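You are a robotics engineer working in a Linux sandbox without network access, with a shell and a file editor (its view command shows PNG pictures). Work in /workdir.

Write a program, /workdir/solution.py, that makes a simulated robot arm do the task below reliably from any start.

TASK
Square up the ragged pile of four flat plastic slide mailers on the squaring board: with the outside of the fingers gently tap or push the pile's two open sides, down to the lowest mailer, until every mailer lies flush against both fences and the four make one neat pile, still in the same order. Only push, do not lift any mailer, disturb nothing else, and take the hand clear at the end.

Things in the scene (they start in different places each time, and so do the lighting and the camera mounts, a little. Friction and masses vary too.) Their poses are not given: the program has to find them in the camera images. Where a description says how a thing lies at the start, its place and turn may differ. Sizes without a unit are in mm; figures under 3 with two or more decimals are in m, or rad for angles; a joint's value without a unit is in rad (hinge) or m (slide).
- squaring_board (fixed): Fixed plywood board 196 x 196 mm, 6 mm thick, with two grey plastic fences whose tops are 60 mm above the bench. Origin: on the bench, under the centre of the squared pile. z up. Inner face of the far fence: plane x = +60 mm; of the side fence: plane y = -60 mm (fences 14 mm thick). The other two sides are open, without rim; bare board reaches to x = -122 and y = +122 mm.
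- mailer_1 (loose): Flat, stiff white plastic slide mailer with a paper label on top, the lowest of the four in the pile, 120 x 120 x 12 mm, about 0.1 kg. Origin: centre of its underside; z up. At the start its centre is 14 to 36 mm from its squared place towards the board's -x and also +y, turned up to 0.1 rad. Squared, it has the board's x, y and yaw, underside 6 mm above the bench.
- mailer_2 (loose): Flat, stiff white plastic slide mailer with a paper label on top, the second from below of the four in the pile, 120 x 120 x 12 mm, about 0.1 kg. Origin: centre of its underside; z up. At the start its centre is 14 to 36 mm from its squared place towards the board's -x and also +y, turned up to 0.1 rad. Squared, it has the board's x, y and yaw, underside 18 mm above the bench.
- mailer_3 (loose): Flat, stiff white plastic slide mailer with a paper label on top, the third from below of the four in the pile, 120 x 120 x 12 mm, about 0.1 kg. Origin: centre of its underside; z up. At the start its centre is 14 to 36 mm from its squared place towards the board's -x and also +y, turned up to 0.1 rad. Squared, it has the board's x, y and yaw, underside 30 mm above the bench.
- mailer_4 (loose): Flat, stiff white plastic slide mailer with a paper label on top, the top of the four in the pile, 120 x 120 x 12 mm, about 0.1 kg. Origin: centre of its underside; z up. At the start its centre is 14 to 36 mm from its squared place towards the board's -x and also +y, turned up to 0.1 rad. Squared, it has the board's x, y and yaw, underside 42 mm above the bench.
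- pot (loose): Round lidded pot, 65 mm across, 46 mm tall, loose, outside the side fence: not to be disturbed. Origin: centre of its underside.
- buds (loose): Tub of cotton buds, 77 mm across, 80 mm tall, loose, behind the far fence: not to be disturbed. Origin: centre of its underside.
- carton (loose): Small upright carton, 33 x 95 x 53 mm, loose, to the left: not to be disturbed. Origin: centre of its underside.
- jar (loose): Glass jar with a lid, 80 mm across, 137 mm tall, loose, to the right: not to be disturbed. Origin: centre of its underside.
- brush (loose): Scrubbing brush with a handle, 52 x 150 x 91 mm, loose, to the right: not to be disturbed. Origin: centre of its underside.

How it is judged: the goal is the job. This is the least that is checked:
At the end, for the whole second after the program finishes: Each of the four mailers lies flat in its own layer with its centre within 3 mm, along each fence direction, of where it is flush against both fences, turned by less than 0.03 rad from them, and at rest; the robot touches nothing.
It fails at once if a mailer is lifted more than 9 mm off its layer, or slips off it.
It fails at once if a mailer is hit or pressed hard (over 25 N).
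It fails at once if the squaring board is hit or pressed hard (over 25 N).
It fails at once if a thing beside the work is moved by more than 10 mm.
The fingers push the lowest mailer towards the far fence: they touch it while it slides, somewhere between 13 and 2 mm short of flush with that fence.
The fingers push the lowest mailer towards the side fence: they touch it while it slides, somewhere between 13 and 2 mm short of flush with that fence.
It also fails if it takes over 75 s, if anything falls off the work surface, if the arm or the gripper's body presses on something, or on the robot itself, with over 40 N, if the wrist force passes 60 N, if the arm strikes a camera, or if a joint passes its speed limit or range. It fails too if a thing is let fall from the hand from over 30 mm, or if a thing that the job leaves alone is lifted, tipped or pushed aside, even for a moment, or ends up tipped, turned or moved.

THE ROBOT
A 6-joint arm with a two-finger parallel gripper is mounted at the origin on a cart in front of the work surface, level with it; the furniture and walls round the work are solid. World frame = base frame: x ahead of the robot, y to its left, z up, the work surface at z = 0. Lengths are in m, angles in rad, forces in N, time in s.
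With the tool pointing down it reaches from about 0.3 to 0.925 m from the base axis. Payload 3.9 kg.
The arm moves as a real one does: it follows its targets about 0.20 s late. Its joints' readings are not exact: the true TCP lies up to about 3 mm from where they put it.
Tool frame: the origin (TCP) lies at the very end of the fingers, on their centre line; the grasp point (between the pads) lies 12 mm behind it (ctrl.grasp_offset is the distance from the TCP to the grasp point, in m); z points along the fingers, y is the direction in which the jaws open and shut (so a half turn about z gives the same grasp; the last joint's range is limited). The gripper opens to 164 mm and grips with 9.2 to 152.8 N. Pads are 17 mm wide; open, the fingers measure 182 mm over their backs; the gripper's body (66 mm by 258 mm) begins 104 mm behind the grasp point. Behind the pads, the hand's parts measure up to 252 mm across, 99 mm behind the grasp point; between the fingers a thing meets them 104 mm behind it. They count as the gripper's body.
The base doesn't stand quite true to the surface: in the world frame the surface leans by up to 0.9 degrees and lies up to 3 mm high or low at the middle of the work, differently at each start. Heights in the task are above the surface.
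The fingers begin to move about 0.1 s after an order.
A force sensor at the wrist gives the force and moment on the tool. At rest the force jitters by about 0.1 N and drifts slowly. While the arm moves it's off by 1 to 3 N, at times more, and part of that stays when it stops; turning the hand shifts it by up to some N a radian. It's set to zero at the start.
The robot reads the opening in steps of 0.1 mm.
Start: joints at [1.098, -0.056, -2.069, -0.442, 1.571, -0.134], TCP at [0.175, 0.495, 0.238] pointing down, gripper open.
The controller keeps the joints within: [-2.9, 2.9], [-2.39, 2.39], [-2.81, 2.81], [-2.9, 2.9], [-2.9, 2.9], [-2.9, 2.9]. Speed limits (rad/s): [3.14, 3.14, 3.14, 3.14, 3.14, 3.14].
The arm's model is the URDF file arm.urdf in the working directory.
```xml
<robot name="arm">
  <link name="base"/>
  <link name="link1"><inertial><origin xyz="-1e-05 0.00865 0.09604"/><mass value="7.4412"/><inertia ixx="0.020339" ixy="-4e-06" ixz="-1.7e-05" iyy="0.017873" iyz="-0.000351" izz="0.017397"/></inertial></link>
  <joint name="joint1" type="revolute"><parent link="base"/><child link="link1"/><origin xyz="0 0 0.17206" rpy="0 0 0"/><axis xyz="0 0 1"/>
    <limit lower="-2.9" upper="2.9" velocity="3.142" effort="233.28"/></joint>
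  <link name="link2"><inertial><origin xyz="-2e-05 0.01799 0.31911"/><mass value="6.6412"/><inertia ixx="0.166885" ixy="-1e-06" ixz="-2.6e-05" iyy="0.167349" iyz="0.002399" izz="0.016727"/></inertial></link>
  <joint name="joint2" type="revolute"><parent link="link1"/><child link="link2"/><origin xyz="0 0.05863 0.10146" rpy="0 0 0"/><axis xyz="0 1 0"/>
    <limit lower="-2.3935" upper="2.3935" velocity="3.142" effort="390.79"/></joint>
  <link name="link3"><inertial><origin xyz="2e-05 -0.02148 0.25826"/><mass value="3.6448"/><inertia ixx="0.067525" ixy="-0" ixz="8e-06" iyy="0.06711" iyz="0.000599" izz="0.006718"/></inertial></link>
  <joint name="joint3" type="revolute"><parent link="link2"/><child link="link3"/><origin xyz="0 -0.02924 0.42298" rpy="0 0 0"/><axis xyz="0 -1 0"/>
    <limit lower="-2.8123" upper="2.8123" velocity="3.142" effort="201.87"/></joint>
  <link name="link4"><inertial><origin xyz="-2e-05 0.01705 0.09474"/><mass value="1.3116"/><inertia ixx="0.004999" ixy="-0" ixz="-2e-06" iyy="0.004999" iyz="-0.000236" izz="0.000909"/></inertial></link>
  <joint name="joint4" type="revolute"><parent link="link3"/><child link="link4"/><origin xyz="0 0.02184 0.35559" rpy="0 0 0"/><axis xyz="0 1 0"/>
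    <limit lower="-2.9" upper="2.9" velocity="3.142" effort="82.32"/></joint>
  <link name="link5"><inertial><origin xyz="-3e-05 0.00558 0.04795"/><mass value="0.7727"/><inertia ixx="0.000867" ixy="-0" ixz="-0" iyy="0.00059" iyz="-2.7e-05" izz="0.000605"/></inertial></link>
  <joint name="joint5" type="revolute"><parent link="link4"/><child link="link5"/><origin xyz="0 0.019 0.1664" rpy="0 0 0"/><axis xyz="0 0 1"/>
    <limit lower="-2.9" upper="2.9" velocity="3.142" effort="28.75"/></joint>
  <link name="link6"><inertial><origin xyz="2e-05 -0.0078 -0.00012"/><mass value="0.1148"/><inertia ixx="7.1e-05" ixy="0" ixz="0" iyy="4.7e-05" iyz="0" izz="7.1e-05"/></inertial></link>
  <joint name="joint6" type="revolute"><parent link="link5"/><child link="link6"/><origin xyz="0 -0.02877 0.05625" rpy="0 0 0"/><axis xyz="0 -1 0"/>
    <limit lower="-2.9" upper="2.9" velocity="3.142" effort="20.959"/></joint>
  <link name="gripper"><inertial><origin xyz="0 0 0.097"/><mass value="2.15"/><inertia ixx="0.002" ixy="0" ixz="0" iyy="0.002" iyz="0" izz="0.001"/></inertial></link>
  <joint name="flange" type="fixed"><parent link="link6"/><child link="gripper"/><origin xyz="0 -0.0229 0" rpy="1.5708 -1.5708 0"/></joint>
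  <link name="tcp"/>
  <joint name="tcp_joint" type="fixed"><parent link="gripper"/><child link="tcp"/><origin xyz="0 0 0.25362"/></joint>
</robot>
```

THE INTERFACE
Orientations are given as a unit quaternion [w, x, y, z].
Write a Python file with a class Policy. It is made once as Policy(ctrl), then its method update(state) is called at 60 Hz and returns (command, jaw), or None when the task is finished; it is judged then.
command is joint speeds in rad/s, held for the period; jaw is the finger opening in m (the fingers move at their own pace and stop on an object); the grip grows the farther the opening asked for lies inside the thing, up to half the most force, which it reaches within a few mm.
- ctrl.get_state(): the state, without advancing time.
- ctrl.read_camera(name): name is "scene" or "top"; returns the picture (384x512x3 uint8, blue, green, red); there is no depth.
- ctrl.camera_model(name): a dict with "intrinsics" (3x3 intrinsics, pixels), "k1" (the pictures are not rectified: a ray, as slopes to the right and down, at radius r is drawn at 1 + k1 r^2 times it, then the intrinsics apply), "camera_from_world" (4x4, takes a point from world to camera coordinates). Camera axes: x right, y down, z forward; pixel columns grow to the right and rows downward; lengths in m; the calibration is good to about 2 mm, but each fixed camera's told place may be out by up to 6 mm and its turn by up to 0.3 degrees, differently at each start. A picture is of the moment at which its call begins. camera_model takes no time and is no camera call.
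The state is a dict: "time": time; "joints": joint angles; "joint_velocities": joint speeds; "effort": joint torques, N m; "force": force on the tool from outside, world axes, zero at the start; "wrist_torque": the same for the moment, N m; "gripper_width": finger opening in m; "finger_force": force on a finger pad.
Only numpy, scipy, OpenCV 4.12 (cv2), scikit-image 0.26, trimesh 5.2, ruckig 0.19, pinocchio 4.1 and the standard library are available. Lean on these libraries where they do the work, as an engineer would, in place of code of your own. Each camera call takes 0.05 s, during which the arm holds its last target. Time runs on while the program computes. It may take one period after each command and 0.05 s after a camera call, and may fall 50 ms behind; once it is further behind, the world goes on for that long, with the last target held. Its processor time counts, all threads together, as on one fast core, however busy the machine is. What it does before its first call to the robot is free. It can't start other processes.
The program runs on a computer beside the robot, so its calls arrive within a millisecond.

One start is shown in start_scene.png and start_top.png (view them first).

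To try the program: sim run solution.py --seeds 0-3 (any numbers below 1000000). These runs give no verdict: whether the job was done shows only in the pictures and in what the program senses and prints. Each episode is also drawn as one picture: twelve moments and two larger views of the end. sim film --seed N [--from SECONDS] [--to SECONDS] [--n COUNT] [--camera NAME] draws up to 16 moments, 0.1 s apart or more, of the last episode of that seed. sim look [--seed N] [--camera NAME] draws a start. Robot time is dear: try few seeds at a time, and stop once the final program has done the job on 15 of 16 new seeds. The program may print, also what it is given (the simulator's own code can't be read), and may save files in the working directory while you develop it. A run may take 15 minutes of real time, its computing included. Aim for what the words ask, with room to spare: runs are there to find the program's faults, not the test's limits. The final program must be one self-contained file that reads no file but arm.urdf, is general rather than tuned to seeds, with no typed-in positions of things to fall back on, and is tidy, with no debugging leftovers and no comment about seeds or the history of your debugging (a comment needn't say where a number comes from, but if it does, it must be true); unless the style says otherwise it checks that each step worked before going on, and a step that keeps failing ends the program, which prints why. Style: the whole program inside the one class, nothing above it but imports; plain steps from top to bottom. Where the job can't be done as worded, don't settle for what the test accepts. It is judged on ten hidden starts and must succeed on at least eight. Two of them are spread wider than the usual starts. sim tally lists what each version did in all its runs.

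View /workdir/start_scene.png

View /workdir/start_top.png

```bash
cd /workdir; ls -la; cat arm.urdf | head -80; sim --help; sim run --help; sim look --help; sim film --help; nproc
```

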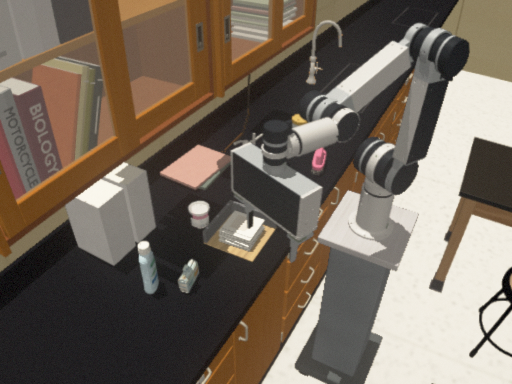

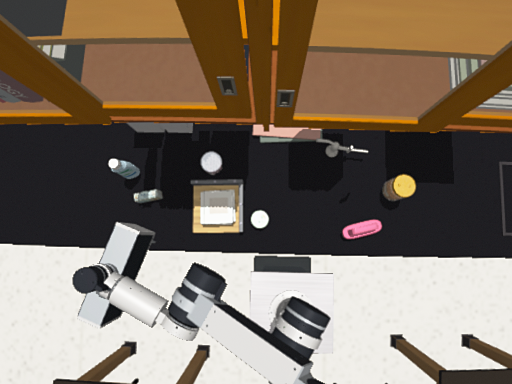

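```text
total 580
drwxr-xr-x  3 agent agent   4096 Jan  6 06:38 .
drwxr-xr-x 23 root  root    4096 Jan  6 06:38 ..
-rw-r--r--  1 agent agent   3058 Jan  1  1970 arm.urdf
drwxr-xr-x  2 agent agent   4096 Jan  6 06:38 pics
-rw-r--r--  1 agent agent 323744 Jan  1  1970 start_scene.png
-rw-r--r--  1 agent agent 248168 Jan  1  1970 start_top.png
<robot name="arm">
  <link name="base"/>
  <link name="link1"><inertial><origin xyz="-1e-05 0.00865 0.09604"/><mass value="7.4412"/><inertia ixx="0.020339" ixy="-4e-06" ixz="-1.7e-05" iyy="0.017873" iyz="-0.000351" izz="0.017397"/></inertial></link>
  <joint name="joint1" type="revolute"><parent link="base"/><child link="link1"/><origin xyz="0 0 0.17206" rpy="0 0 0"/><axis xyz="0 0 1"/>
    <limit lower="-2.9" upper="2.9" velocity="3.142" effort="233.28"/></joint>
  <link name="link2"><inertial><origin xyz="-2e-05 0.01799 0.31911"/><mass value="6.6412"/><inertia ixx="0.166885" ixy="-1e-06" ixz="-2.6e-05" iyy="0.167349" iyz="0.002399" izz="0.016727"/></inertial></link>
  <joint name="joint2" type="revolute"><parent link="link1"/><child link="link2"/><origin xyz="0 0.05863 0.10146" rpy="0 0 0"/><axis xyz="0 1 0"/>
    <limit lower="-2.3935" upper="2.3935" velocity="3.142" effort="390.79"/></joint>
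  <link name="link3"><inertial><origin xyz="2e-05 -0.02148 0.25826"/><mass value="3.6448"/><inertia ixx="0.067525" ixy="-0" ixz="8e-06" iyy="0.06711" iyz="0.000599" izz="0.006718"/></inertial></link>
  <joint name="joint3" type="revolute"><parent link="link2"/><child link="link3"/><origin xyz="0 -0.02924 0.42298" rpy="0 0 0"/><axis xyz="0 -1 0"/>
    <limit lower="-2.8123" upper="2.8123" velocity="3.142" effort="201.87"/></joint>
  <link name="link4"><inertial><origin xyz="-2e-05 0.01705 0.09474"/><mass value="1.3116"/><inertia ixx="0.004999" ixy="-0" ixz="-2e-06" iyy="0.004999" iyz="-0.000236" izz="0.000909"/></inertial></link>
  <joint name="joint4" type="revolute"><parent link="link3"/><child link="link4"/><origin xyz="0 0.02184 0.35559" rpy="0 0 0"/><axis xyz="0 1 0"/>
    <limit lower="-2.9" upper="2.9" velocity="3.142" effort="82.32"/></joint>
  <link name="link5"><inertial><origin xyz="-3e-05 0.00558 0.04795"/><mass value="0.7727"/><inertia ixx="0.000867" ixy="-0" ixz="-0" iyy="0.00059" iyz="-2.7e-05" izz="0.000605"/></inertial></link>
  <joint name="joint5" type="revolute"><parent link="link4"/><child link="link5"/><origin xyz="0 0.019 0.1664" rpy="0 0 0"/><axis xyz="0 0 1"/>
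    <limit lower="-2.9" upper="2.9" velocity="3.142" effort="28.75"/></joint>
  <link name="link6"><inertial><origin xyz="2e-05 -0.0078 -0.00012"/><mass value="0.1148"/><inertia ixx="7.1e-05" ixy="0" ixz="0" iyy="4.7e-05" iyz="0" izz="7.1e-05"/></inertial></link>
  <joint name="joint6" type="revolute"><parent link="link5"/><child link="link6"/><origin xyz="0 -0.02877 0.05625" rpy="0 0 0"/><axis xyz="0 -1 0"/>
    <limit lower="-2.9" upper="2.9" velocity="3.142" effort="20.959"/></joint>
  <link name="gripper"><inertial><origin xyz="0 0 0.097"/><mass value="2.15"/><inertia ixx="0.002" ixy="0" ixz="0" iyy="0.002" iyz="0" izz="0.001"/></inertial></link>
  <joint name="flange" type="fixed"><parent link="link6"/><child link="gripper"/><origin xyz="0 -0.0229 0" rpy="1.5708 -1.5708 0"/></joint>
  <link name="tcp"/>
  <joint name="tcp_joint" type="fixed"><parent link="gripper"/><child link="tcp"/><origin xyz="0 0 0.25362"/></joint>
</robot>usage: sim [-h] {run,look,film,tally} ...

positional arguments:
  {run,look,film,tally}

options:
  -h, --help            show this help message and exit
usage: sim run [-h] [--seeds SEEDS] [--film] program

positional arguments:
  program

options:
  -h, --help     show this help message and exit
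  --seeds SEEDS
  --film
usage: sim look [-h] [--seed SEED] [--camera CAMERA]

options:
  -h, --help       show this help message and exit
  --seed SEED
  --camera CAMERA
usage: sim film [-h] [--seed SEED] [--from START] [--to STOP] [--n N]
                [--camera CAMERA]

options:
  -h, --help       show this help message and exit
  --seed SEED
  --from START
  --to STOP
  --n N
  --camera CAMERA
4
```

```bash
cd /workdir; mkdir -p dev; cat > dev/grab.py <<'E'
import numpy as np, pickle, time
class Policy:
    def __init__(s, ctrl):
        s.c=ctrl
    def update(s, st):
        d={n:(s.c.read_camera(n), s.c.camera_model(n)) for n in ("scene","top")}
        d['top2']=s.c.read_camera('top')
        d['st']=st
        k=int(abs(d['top'][1]['camera_from_world'][0][3])*1e6)
        print(k, st, d['top'][1], d['scene'][1], s.c.grasp_offset, [a for a in dir(s.c) if a[0]!='_'])
        pickle.dump(d,open(f'/workdir/dev/g_{time.time_ns()}.pkl','wb'))
        return None
E
sim run dev/grab.py --seeds 0-1; ls dev pics; sim tally
```

```bash
cd /workdir; for s in 2 3; do sim look --seed $s; done; sim look --seed 2 --camera top; ls pics
```

```text
seed 0: ran (1.45 s)
  peaks (forces smoothed over 0.04 s; joint_speed as a share of its limit): {'wrist_N': 0.05, 'joint_speed': 0.0}
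  printed:
    125816 {'time': 0.0, 'joints': array([ 1.09778356, -0.05624402, -2.06951022, -0.44137203,  1.57080169,
           -0.13424385]), 'joint_velocities': array([ 8.03230492e-04, -7.89572303e-04, -1.22446865e-03, -3.97679033e-05,
           -1.00132690e-03,  1.63919436e-04]), 'effort': array([-3.90910653e-03, -3.14835637e+01,  2.95002156e+01, -7.85286150e+00,
           -2.33557165e-02,  2.26372135e-02]), 'force': array([0., 0., 0.]), 'wrist_torque': array([-4.65363756e-05, -6.54781672e-04,  3.96084243e-04]), 'finger_force': 0.0, 'gripper_width': 0.164132} {'intrinsics': array([[352.55371936,   0.        , 265.004719  ],
           [  0.        , 352.55371936, 195.05709463],
           [  0.        ,   0.        ,   1.        ]]), 'k1': -0.07669185424021313, 'camera_from_world': array([[ 0.00262818, -0.99997717, -0.00622535,  0.12581647],
           [-0.98946148, -0.00169918, -0.14478636,  0.47089905],
           [ 0.14477248,  0.00654027, -0.98944336,  1.30588999],
           [ 0.        ,  0.        ,  0.        ,  1.        ]])} {'intrinsics': array([[442.97962014,   0.        , 252.09097957],
           [  0.        , 442.97962014, 189.6076829 ],
           [  0.        ,   0.        ,   1.        ]]), 'k1': -0.13762235264058909, 'camera_from_world': array([[-0.88923897, -0.45684927, -0.02329787,  0.42853561],
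           [-0.26734098,  0.56034638, -0.78392649,  0.10235619],
           [ 0.37119112, -0.69086951, -0.62041637,  1.61061261],
           [ 0.        ,  0.        ,  0.        ,  1.        ]])} 0.0115 ['PlanningError', 'camera_model', 'get_state', 'grasp_offset', 'read_camera']
seed 1: ran (1.45 s)
  peaks (forces smoothed over 0.04 s; joint_speed as a share of its limit): {'wrist_N': 0.04, 'joint_speed': 0.0}
  printed:
    118081 {'time': 0.0, 'joints': array([ 1.09780795, -0.05597376, -2.06954161, -0.44139074,  1.57081039,
           -0.1341897 ]), 'joint_velocities': array([-0.00029821,  0.00030665, -0.00095285,  0.00043064,  0.00140224,
            0.00110047]), 'effort': array([-2.92714365e-01, -2.63262723e+01,  2.97037546e+01, -7.88378943e+00,
            1.90984289e-02,  5.26578391e-02]), 'force': array([0., 0., 0.]), 'wrist_torque': array([0.00758929, 0.00505924, 0.00285973]), 'finger_force': 0.0, 'gripper_width': 0.164132} {'intrinsics': array([[352.55371936,   0.        , 265.004719  ],
           [  0.        , 352.55371936, 195.05709463],
           [  0.        ,   0.        ,   1.        ]]), 'k1': -0.07669185424021313, 'camera_from_world': array([[-0.01911994, -0.9998025 ,  0.00542189,  0.11808181],
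           [-0.99393348,  0.01841969, -0.1084295 ,  0.43581801],
           [ 0.10830821, -0.00746217, -0.99408936,  1.31692612],
           [ 0.        ,  0.        ,  0.        ,  1.        ]])} {'intrinsics': array([[442.97962014,   0.        , 252.09097957],
           [  0.        , 442.97962014, 189.6076829 ],
           [  0.        ,   0.        ,   1.        ]]), 'k1': -0.13762235264058909, 'camera_from_world': array([[-0.87099952, -0.49123093,  0.00721107,  0.48126315],
           [-0.30950034,  0.53725645, -0.78457953,  0.11541321],
           [ 0.38153554, -0.68560023, -0.61998626,  1.61182724],
           [ 0.        ,  0.        ,  0.        ,  1.        ]])} 0.0115 ['PlanningError', 'camera_model', 'get_state', 'grasp_offset', 'read_camera']
2 run
dev:
g_1799217578519391211.pkl
g_1799217578532216545.pkl
grab.py

pics:
version 1, dev/grab.py: 2 runs, on seeds 0-1; peak wrist force 0 N, highest fall 0 mm, largest shift of a thing to be left alone 0 mm
The program as it stands hasn't run.
```

```text
picture: /workdir/pics/look_1.png
picture: /workdir/pics/look_2.png
picture: /workdir/pics/look_3.png
look_1.png
look_2.png
look_3.png
```

```bash
cd /workdir; cat > dev/v.py <<'E'
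import pickle,glob,cv2,numpy as np
out=[]
for f in sorted(glob.glob('dev/g_*.pkl')):
    d=pickle.load(open(f,'rb'))
    t=d['top'][0][140:260,160:290]; s=d['scene'][0][170:290,180:310]
    print(np.abs(d['top'][0].astype(int)-d['top2']).mean())
    out.append(np.hstack([cv2.resize(i,None,fx=6,fy=6,interpolation=cv2.INTER_NEAREST) for i in (t,s)]))
cv2.imwrite('dev/v.png',np.vstack(out))
E
python dev/v.py
```

View /workdir/dev/v.png

View /workdir/pics/look_1.png

View /workdir/pics/look_2.png

```text
0.7858547634548612
0.7463107638888888
```

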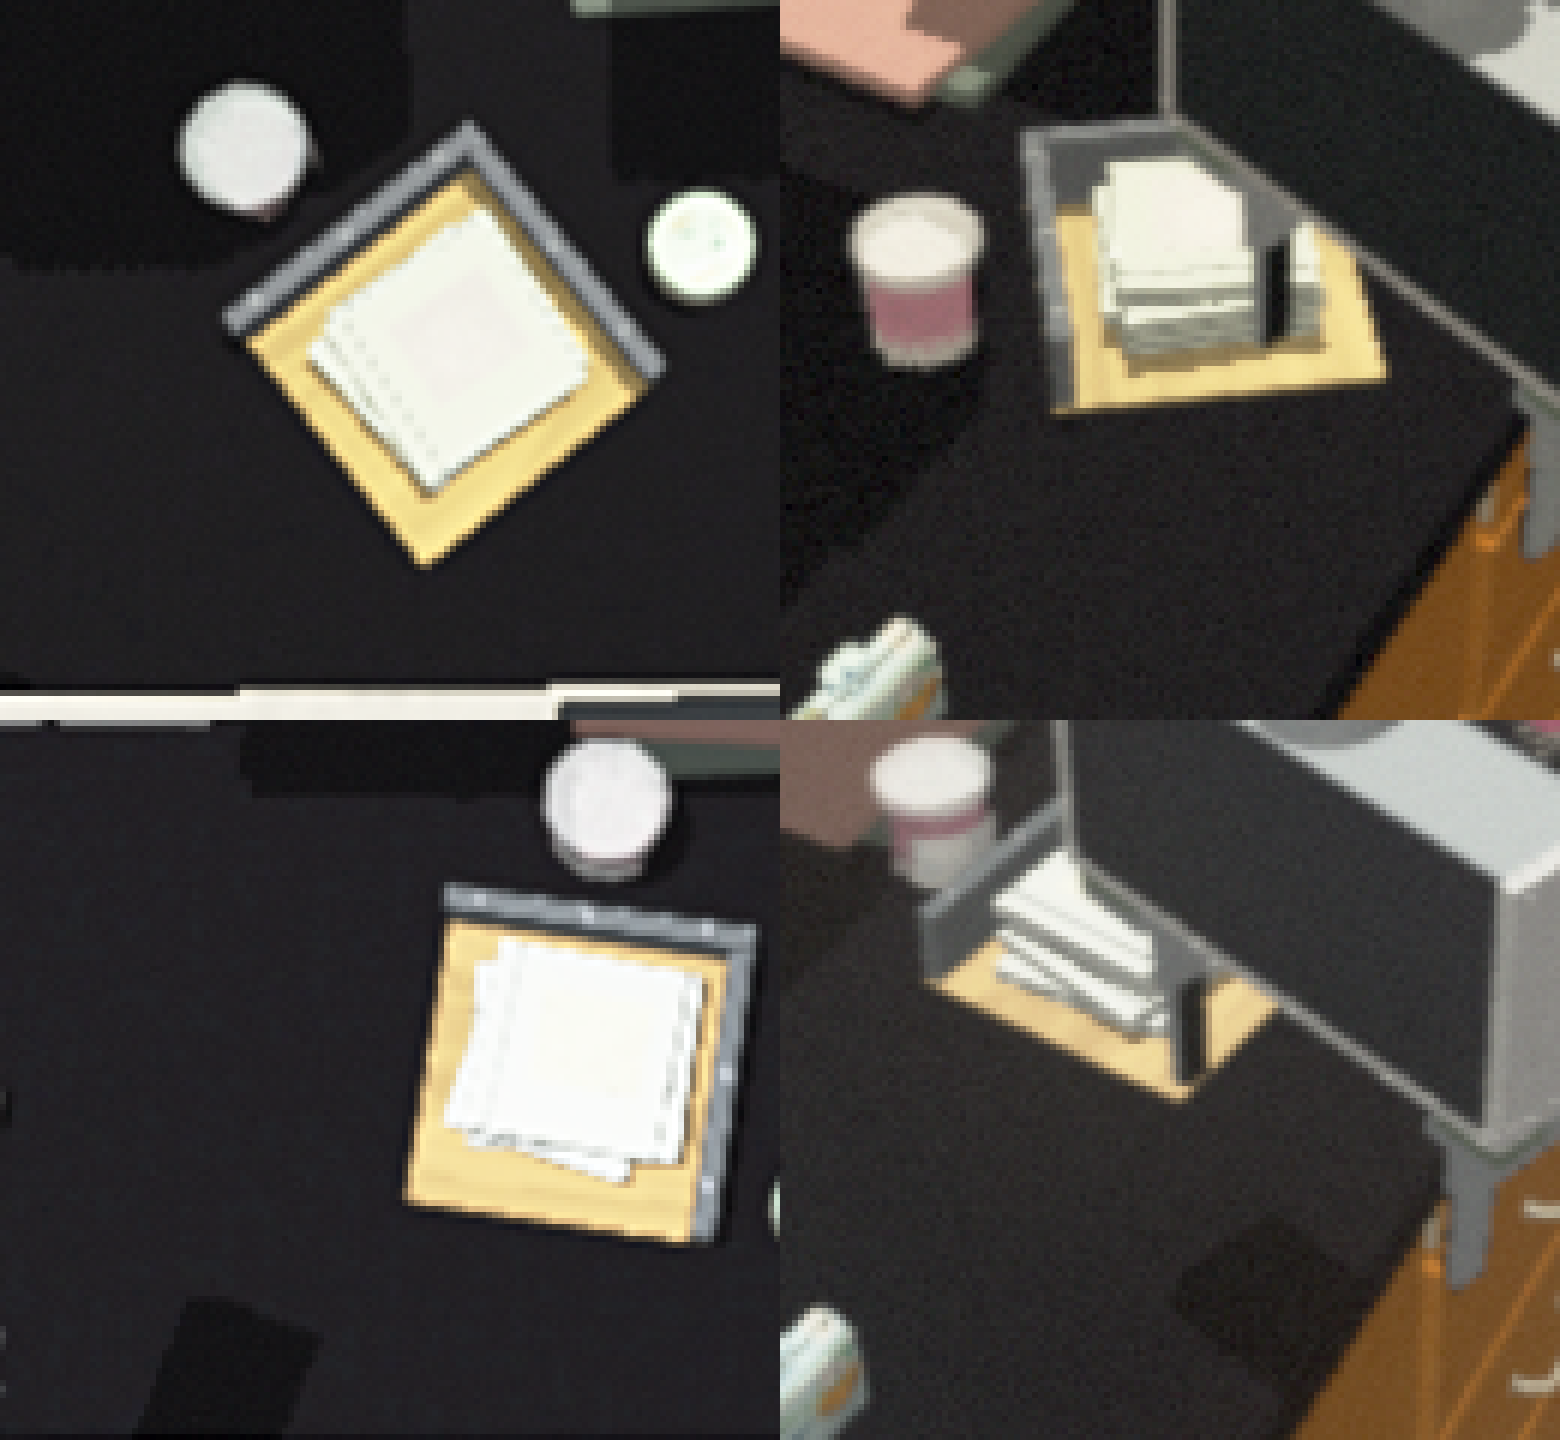

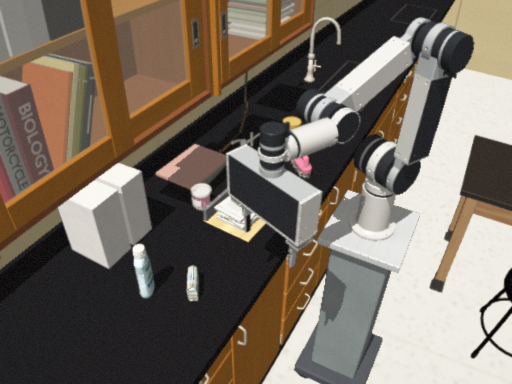

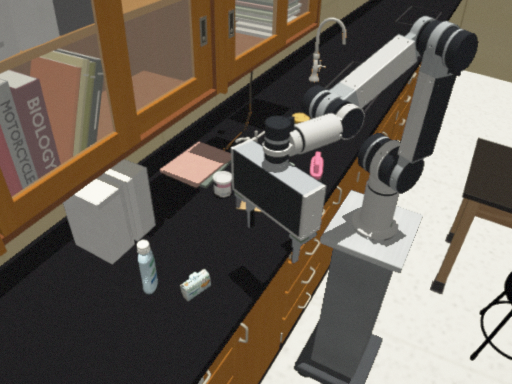

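```bash
cd /workdir; rm pics/*; for s in $(seq 2 21); do p=$(sim look --seed $s --camera top | awk '{print $2}'); cp $p dev/top_$s.png; done; python - <<'E'
import cv2,numpy as np
ims=[cv2.imread(f'dev/top_{s}.png') for s in range(2,22)]
print(ims[0].shape)
ims=[cv2.resize(i[100:280,80:430],None,fx=1.3,fy=1.3) for i in ims]
cv2.imwrite('dev/v.png',np.vstack([np.hstack(ims[i:i+4]) for i in range(0,20,4)]))
E
```

View /workdir/dev/v.png

```text
(384, 512, 3)
```

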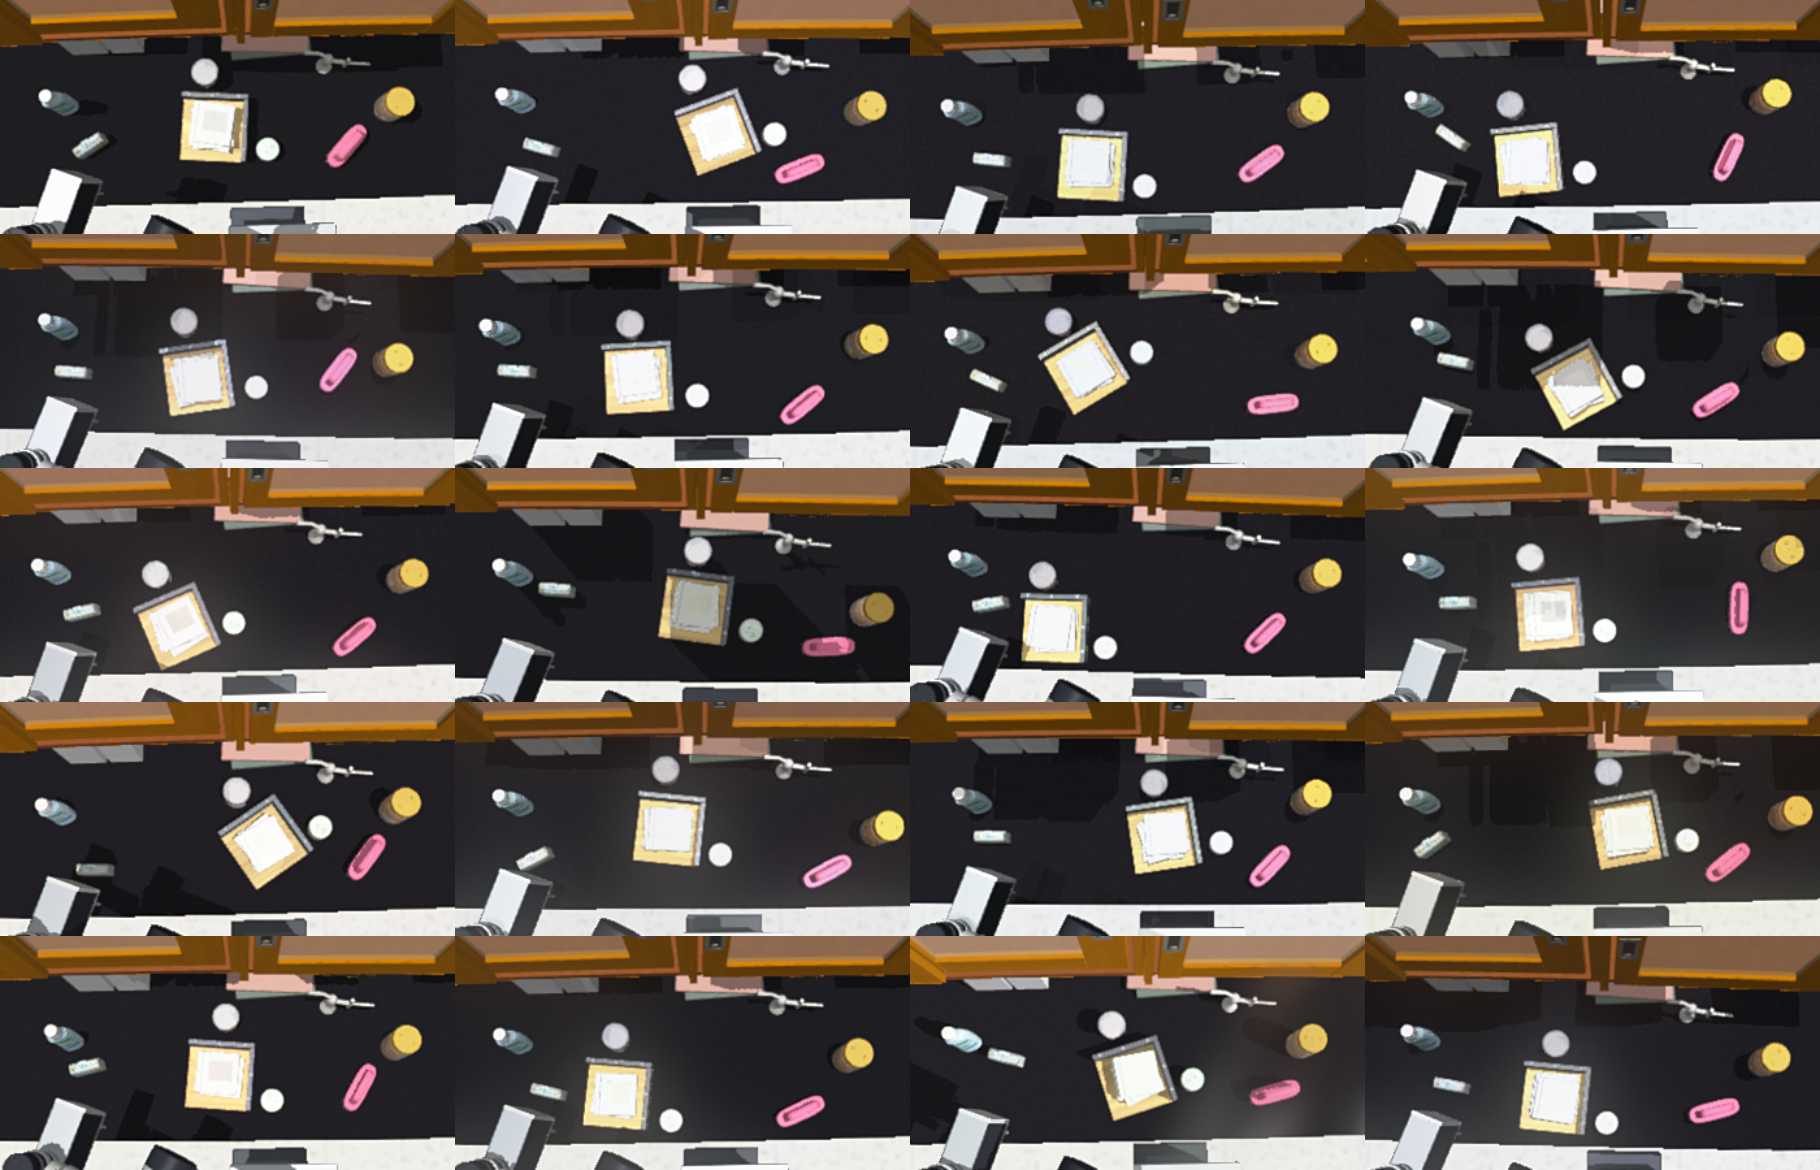

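```bash
cd /workdir; cat > dev/geo.py <<'E'
import pickle,glob,cv2,numpy as np
d=pickle.load(open(sorted(glob.glob('dev/g_*.pkl'))[0],'rb'))
for n in ('top','scene'):
    T=np.linalg.inv(d[n][1]['camera_from_world']); print(n,T[:3,3],T[:3,2])
cv2.imwrite('dev/v.png',np.vstack([cv2.resize(d[n][0],None,fx=2.5,fy=2.5,interpolation=cv2.INTER_CUBIC) for n in ('top','scene')]))
E
python dev/geo.py
```

View /workdir/dev/v.png

```text
top [0.29279791 0.11985798 1.35575753] [ 0.10830821 -0.00746217 -0.99408936]
scene [-0.16006898  1.27947397  1.08639116] [ 0.38153554 -0.68560023 -0.61998626]
```

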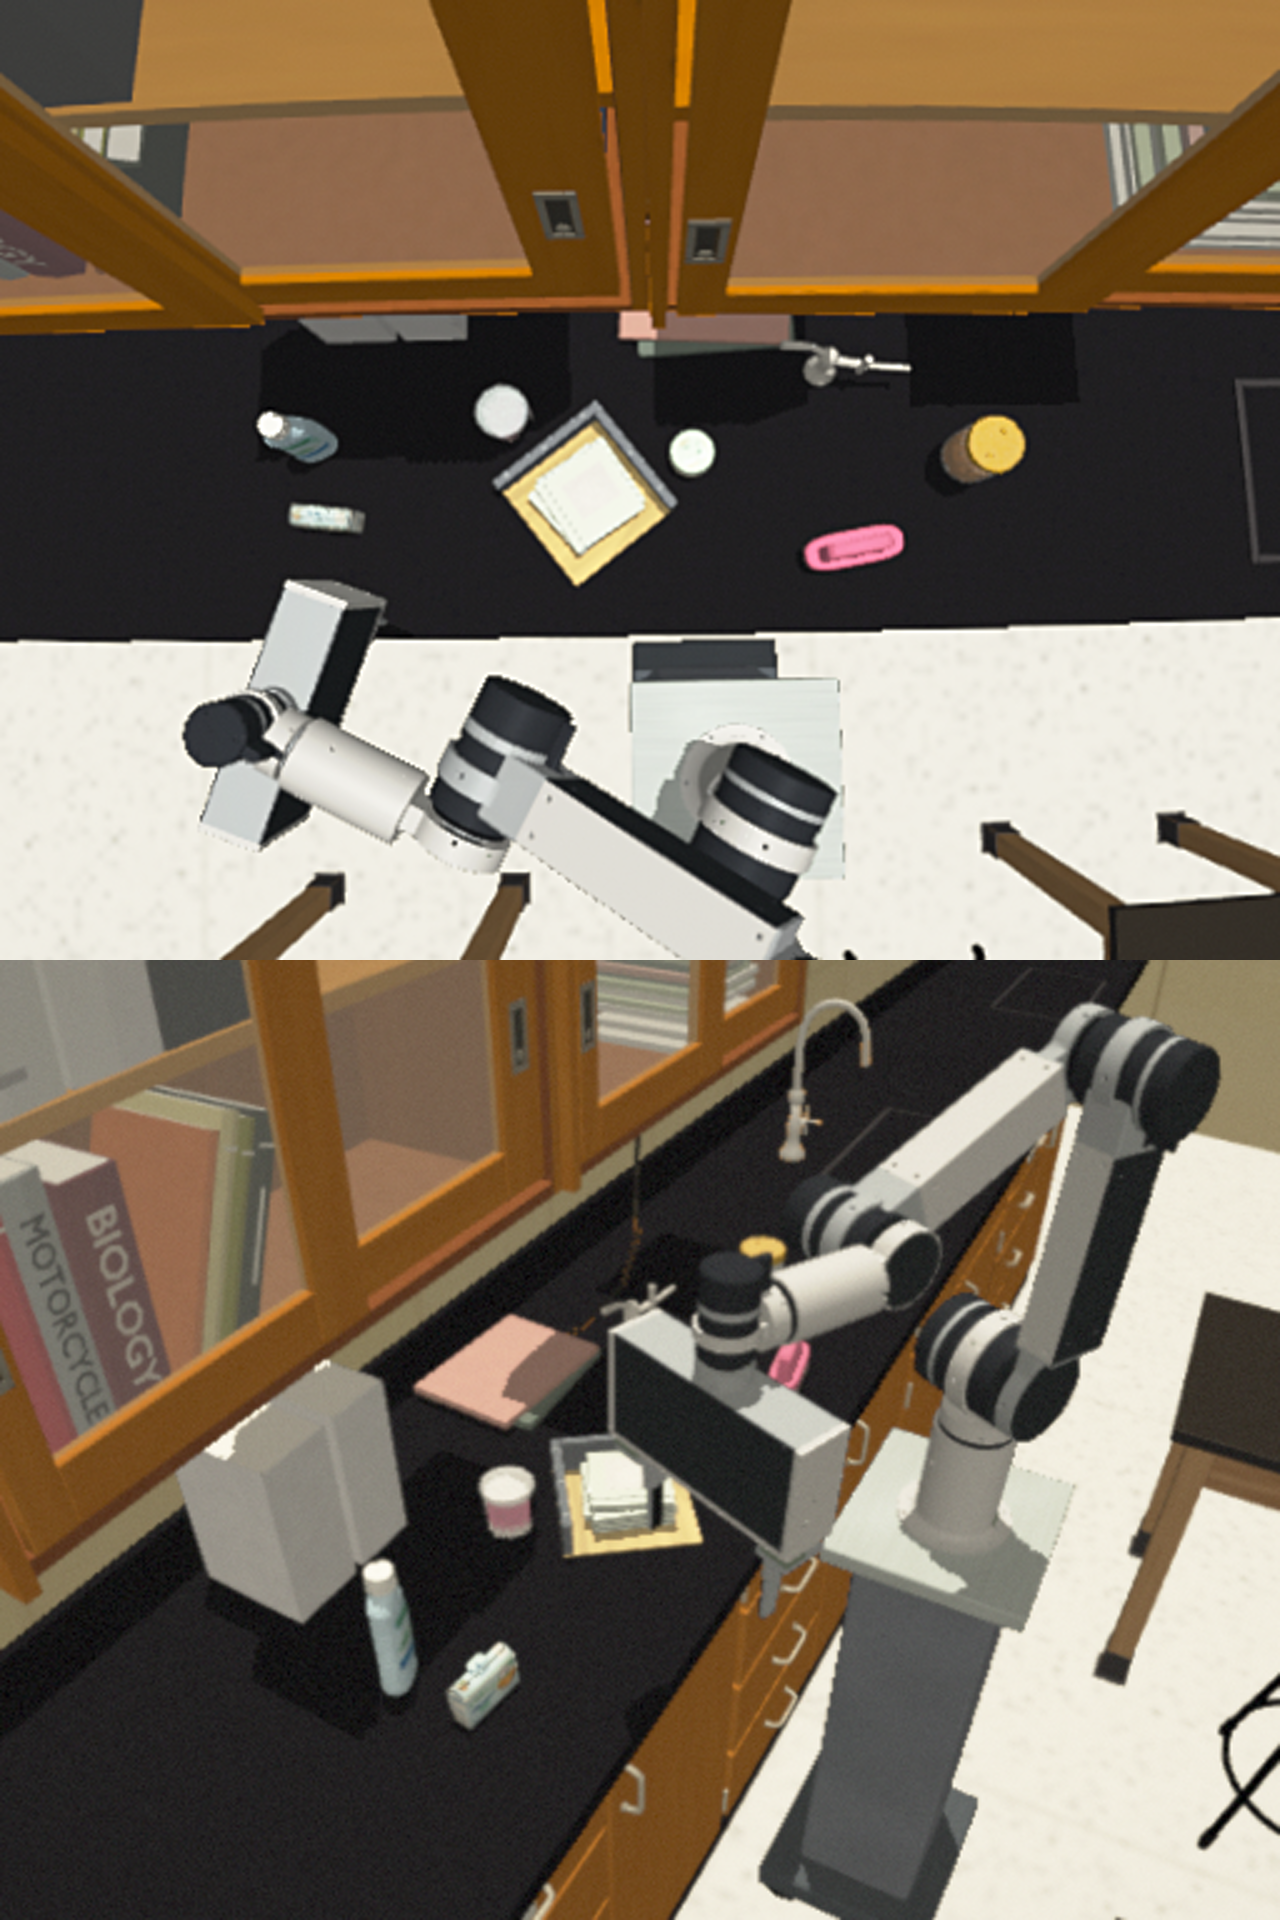

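```bash
cd /workdir; cat >> dev/geo.py <<'E'
def ray(n,uv):
    m=d[n][1]; p=cv2.undistortPoints(np.array([[uv]],float),m['intrinsics'],np.array([m['k1'],0,0,0]))[0,0]
    T=np.linalg.inv(m['camera_from_world']); r=T[:3,:3]@np.r_[p,1]; return T[:3,3],r/np.linalg.norm(r)
def tri(a,b):
    o1,r1=ray('top',(a[0]/2.5-.3,a[1]/2.5-.3));o2,r2=ray('scene',(b[0]/2.5-.3,(b[1]-960)/2.5-.3))
    t=np.linalg.lstsq(np.c_[r1,-r2],o2-o1,rcond=None)[0]; return (o1+t[0]*r1).round(3),(o2+t[1]*r2).round(3)
print('cab',tri((660,327),(575,1188)));print('bottle',tri((270,425),(378,1570)));print('corner',tri((577,586),(701,1543)))
print('handle',tri((557,215),(517,1035)));print('tap',tri((910,368),(672,1288)))
E
python dev/geo.py
cat > dev/finger.py <<'E'
import numpy as np, pickle, pinocchio as pin
from scipy.spatial.transform import Rotation as Ro
class Policy:
    def __init__(s, ctrl):
        s.c=ctrl; s.m=pin.buildModelFromUrdf('arm.urdf'); s.d=s.m.createData(); s.f=s.m.getFrameId('tcp'); s.g=s.run(); s.log=[]; s.jaw=.06
    def fk(s,q):
        pin.framesForwardKinematics(s.m,s.d,q); return s.d.oMf[s.f].copy()
    def ik(s,p,R,q):
        for i in range(100):
            T=s.fk(q); e=np.r_[p-T.translation,pin.log3(R@T.rotation.T)]
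            J=pin.computeFrameJacobian(s.m,s.d,q,s.f,pin.LOCAL_WORLD_ALIGNED); q=q+.3*np.linalg.solve(J.T@J+1e-4*np.eye(6),J.T@e)
        print(q.round(2),np.linalg.norm(e)); return q
    def go(s,q1,T):
        q0=s.q.copy(); n=int(T*60)
        for i in range(1,n+1):
            u=i/n; q=q0+(q1-q0)*(10*u**3-15*u**4+6*u**5); v=(q-s.q)*60; s.q=q; yield v
        for i in range(45): yield np.zeros(6)
    def run(s):
        s.q=s.st['joints'].copy(); cm=s.c.camera_model('scene'); C=np.linalg.inv(cm['camera_from_world']); shots=[]
        p=C[:3,3]+C[:3,2]*0.50+C[:3,1]*(-0.0)
        p=np.array([0.0,0.86,0.62])
        R0=s.fk(s.q).rotation
        # fingers across the view, pointing down-and-outwards
        v=p-C[:3,3]; v/=np.linalg.norm(v); z=np.array([0,0,-1.]); z-=v*(z@v); z/=np.linalg.norm(z)
        for k,ang in enumerate((0,np.pi/2)):
            x=v if (R0[:,0]@v)>0 else -v
            R=np.c_[x,np.cross(z,x),z]@Ro.from_rotvec([0,0,ang]).as_matrix()
            q=s.ik(p,R,s.q.copy())
            if np.abs(q).max()>2.8: continue
            yield from s.go(q,3 if k==0 else 2)
            shots.append((s.st['joints'],s.st['gripper_width'],[s.c.read_camera('scene') for _ in range(3)]))
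        pickle.dump((cm,shots,s.log),open('dev/finger.pkl','wb'))
    def update(s, st):
        s.st=st
        v=next(s.g,None)
        if v is None: return None
        s.log.append((st,s.q.copy())); return v,s.jaw
E
python - <<'E'
import sys; sys.path.insert(0,'dev')
import finger,pickle,glob,numpy as np
d=pickle.load(open(sorted(glob.glob('dev/g_*.pkl'))[0],'rb'))
class C:
    def camera_model(s,n): return d[n][1]
    def read_camera(s,n): return d[n][0]
p=finger.Policy(C())
while p.update(d['st']) is not None: pass
E
```

```text
top [0.29279791 0.11985798 1.35575753] [ 0.10830821 -0.00746217 -0.99408936]
scene [-0.16006898  1.27947397  1.08639116] [ 0.38153554 -0.68560023 -0.61998626]
cab (array([0.571, 0.113, 0.423]), array([0.578, 0.116, 0.425]))
bottle (array([0.517, 0.645, 0.187]), array([0.52 , 0.647, 0.189]))
corner (array([0.293, 0.244, 0.004]), array([0.3  , 0.247, 0.004]))
handle (array([0.6  , 0.199, 0.655]), array([0.602, 0.2  , 0.656]))
tap (array([ 0.611, -0.268,  0.059]), array([ 0.617, -0.265,  0.06 ]))
[ 1.34  0.32 -1.22 -0.68  1.98 -0.44] 5.359035408806838e-16
[ 1.34  0.32 -1.22 -0.68  1.98  1.14] 5.841032255074317e-16
```

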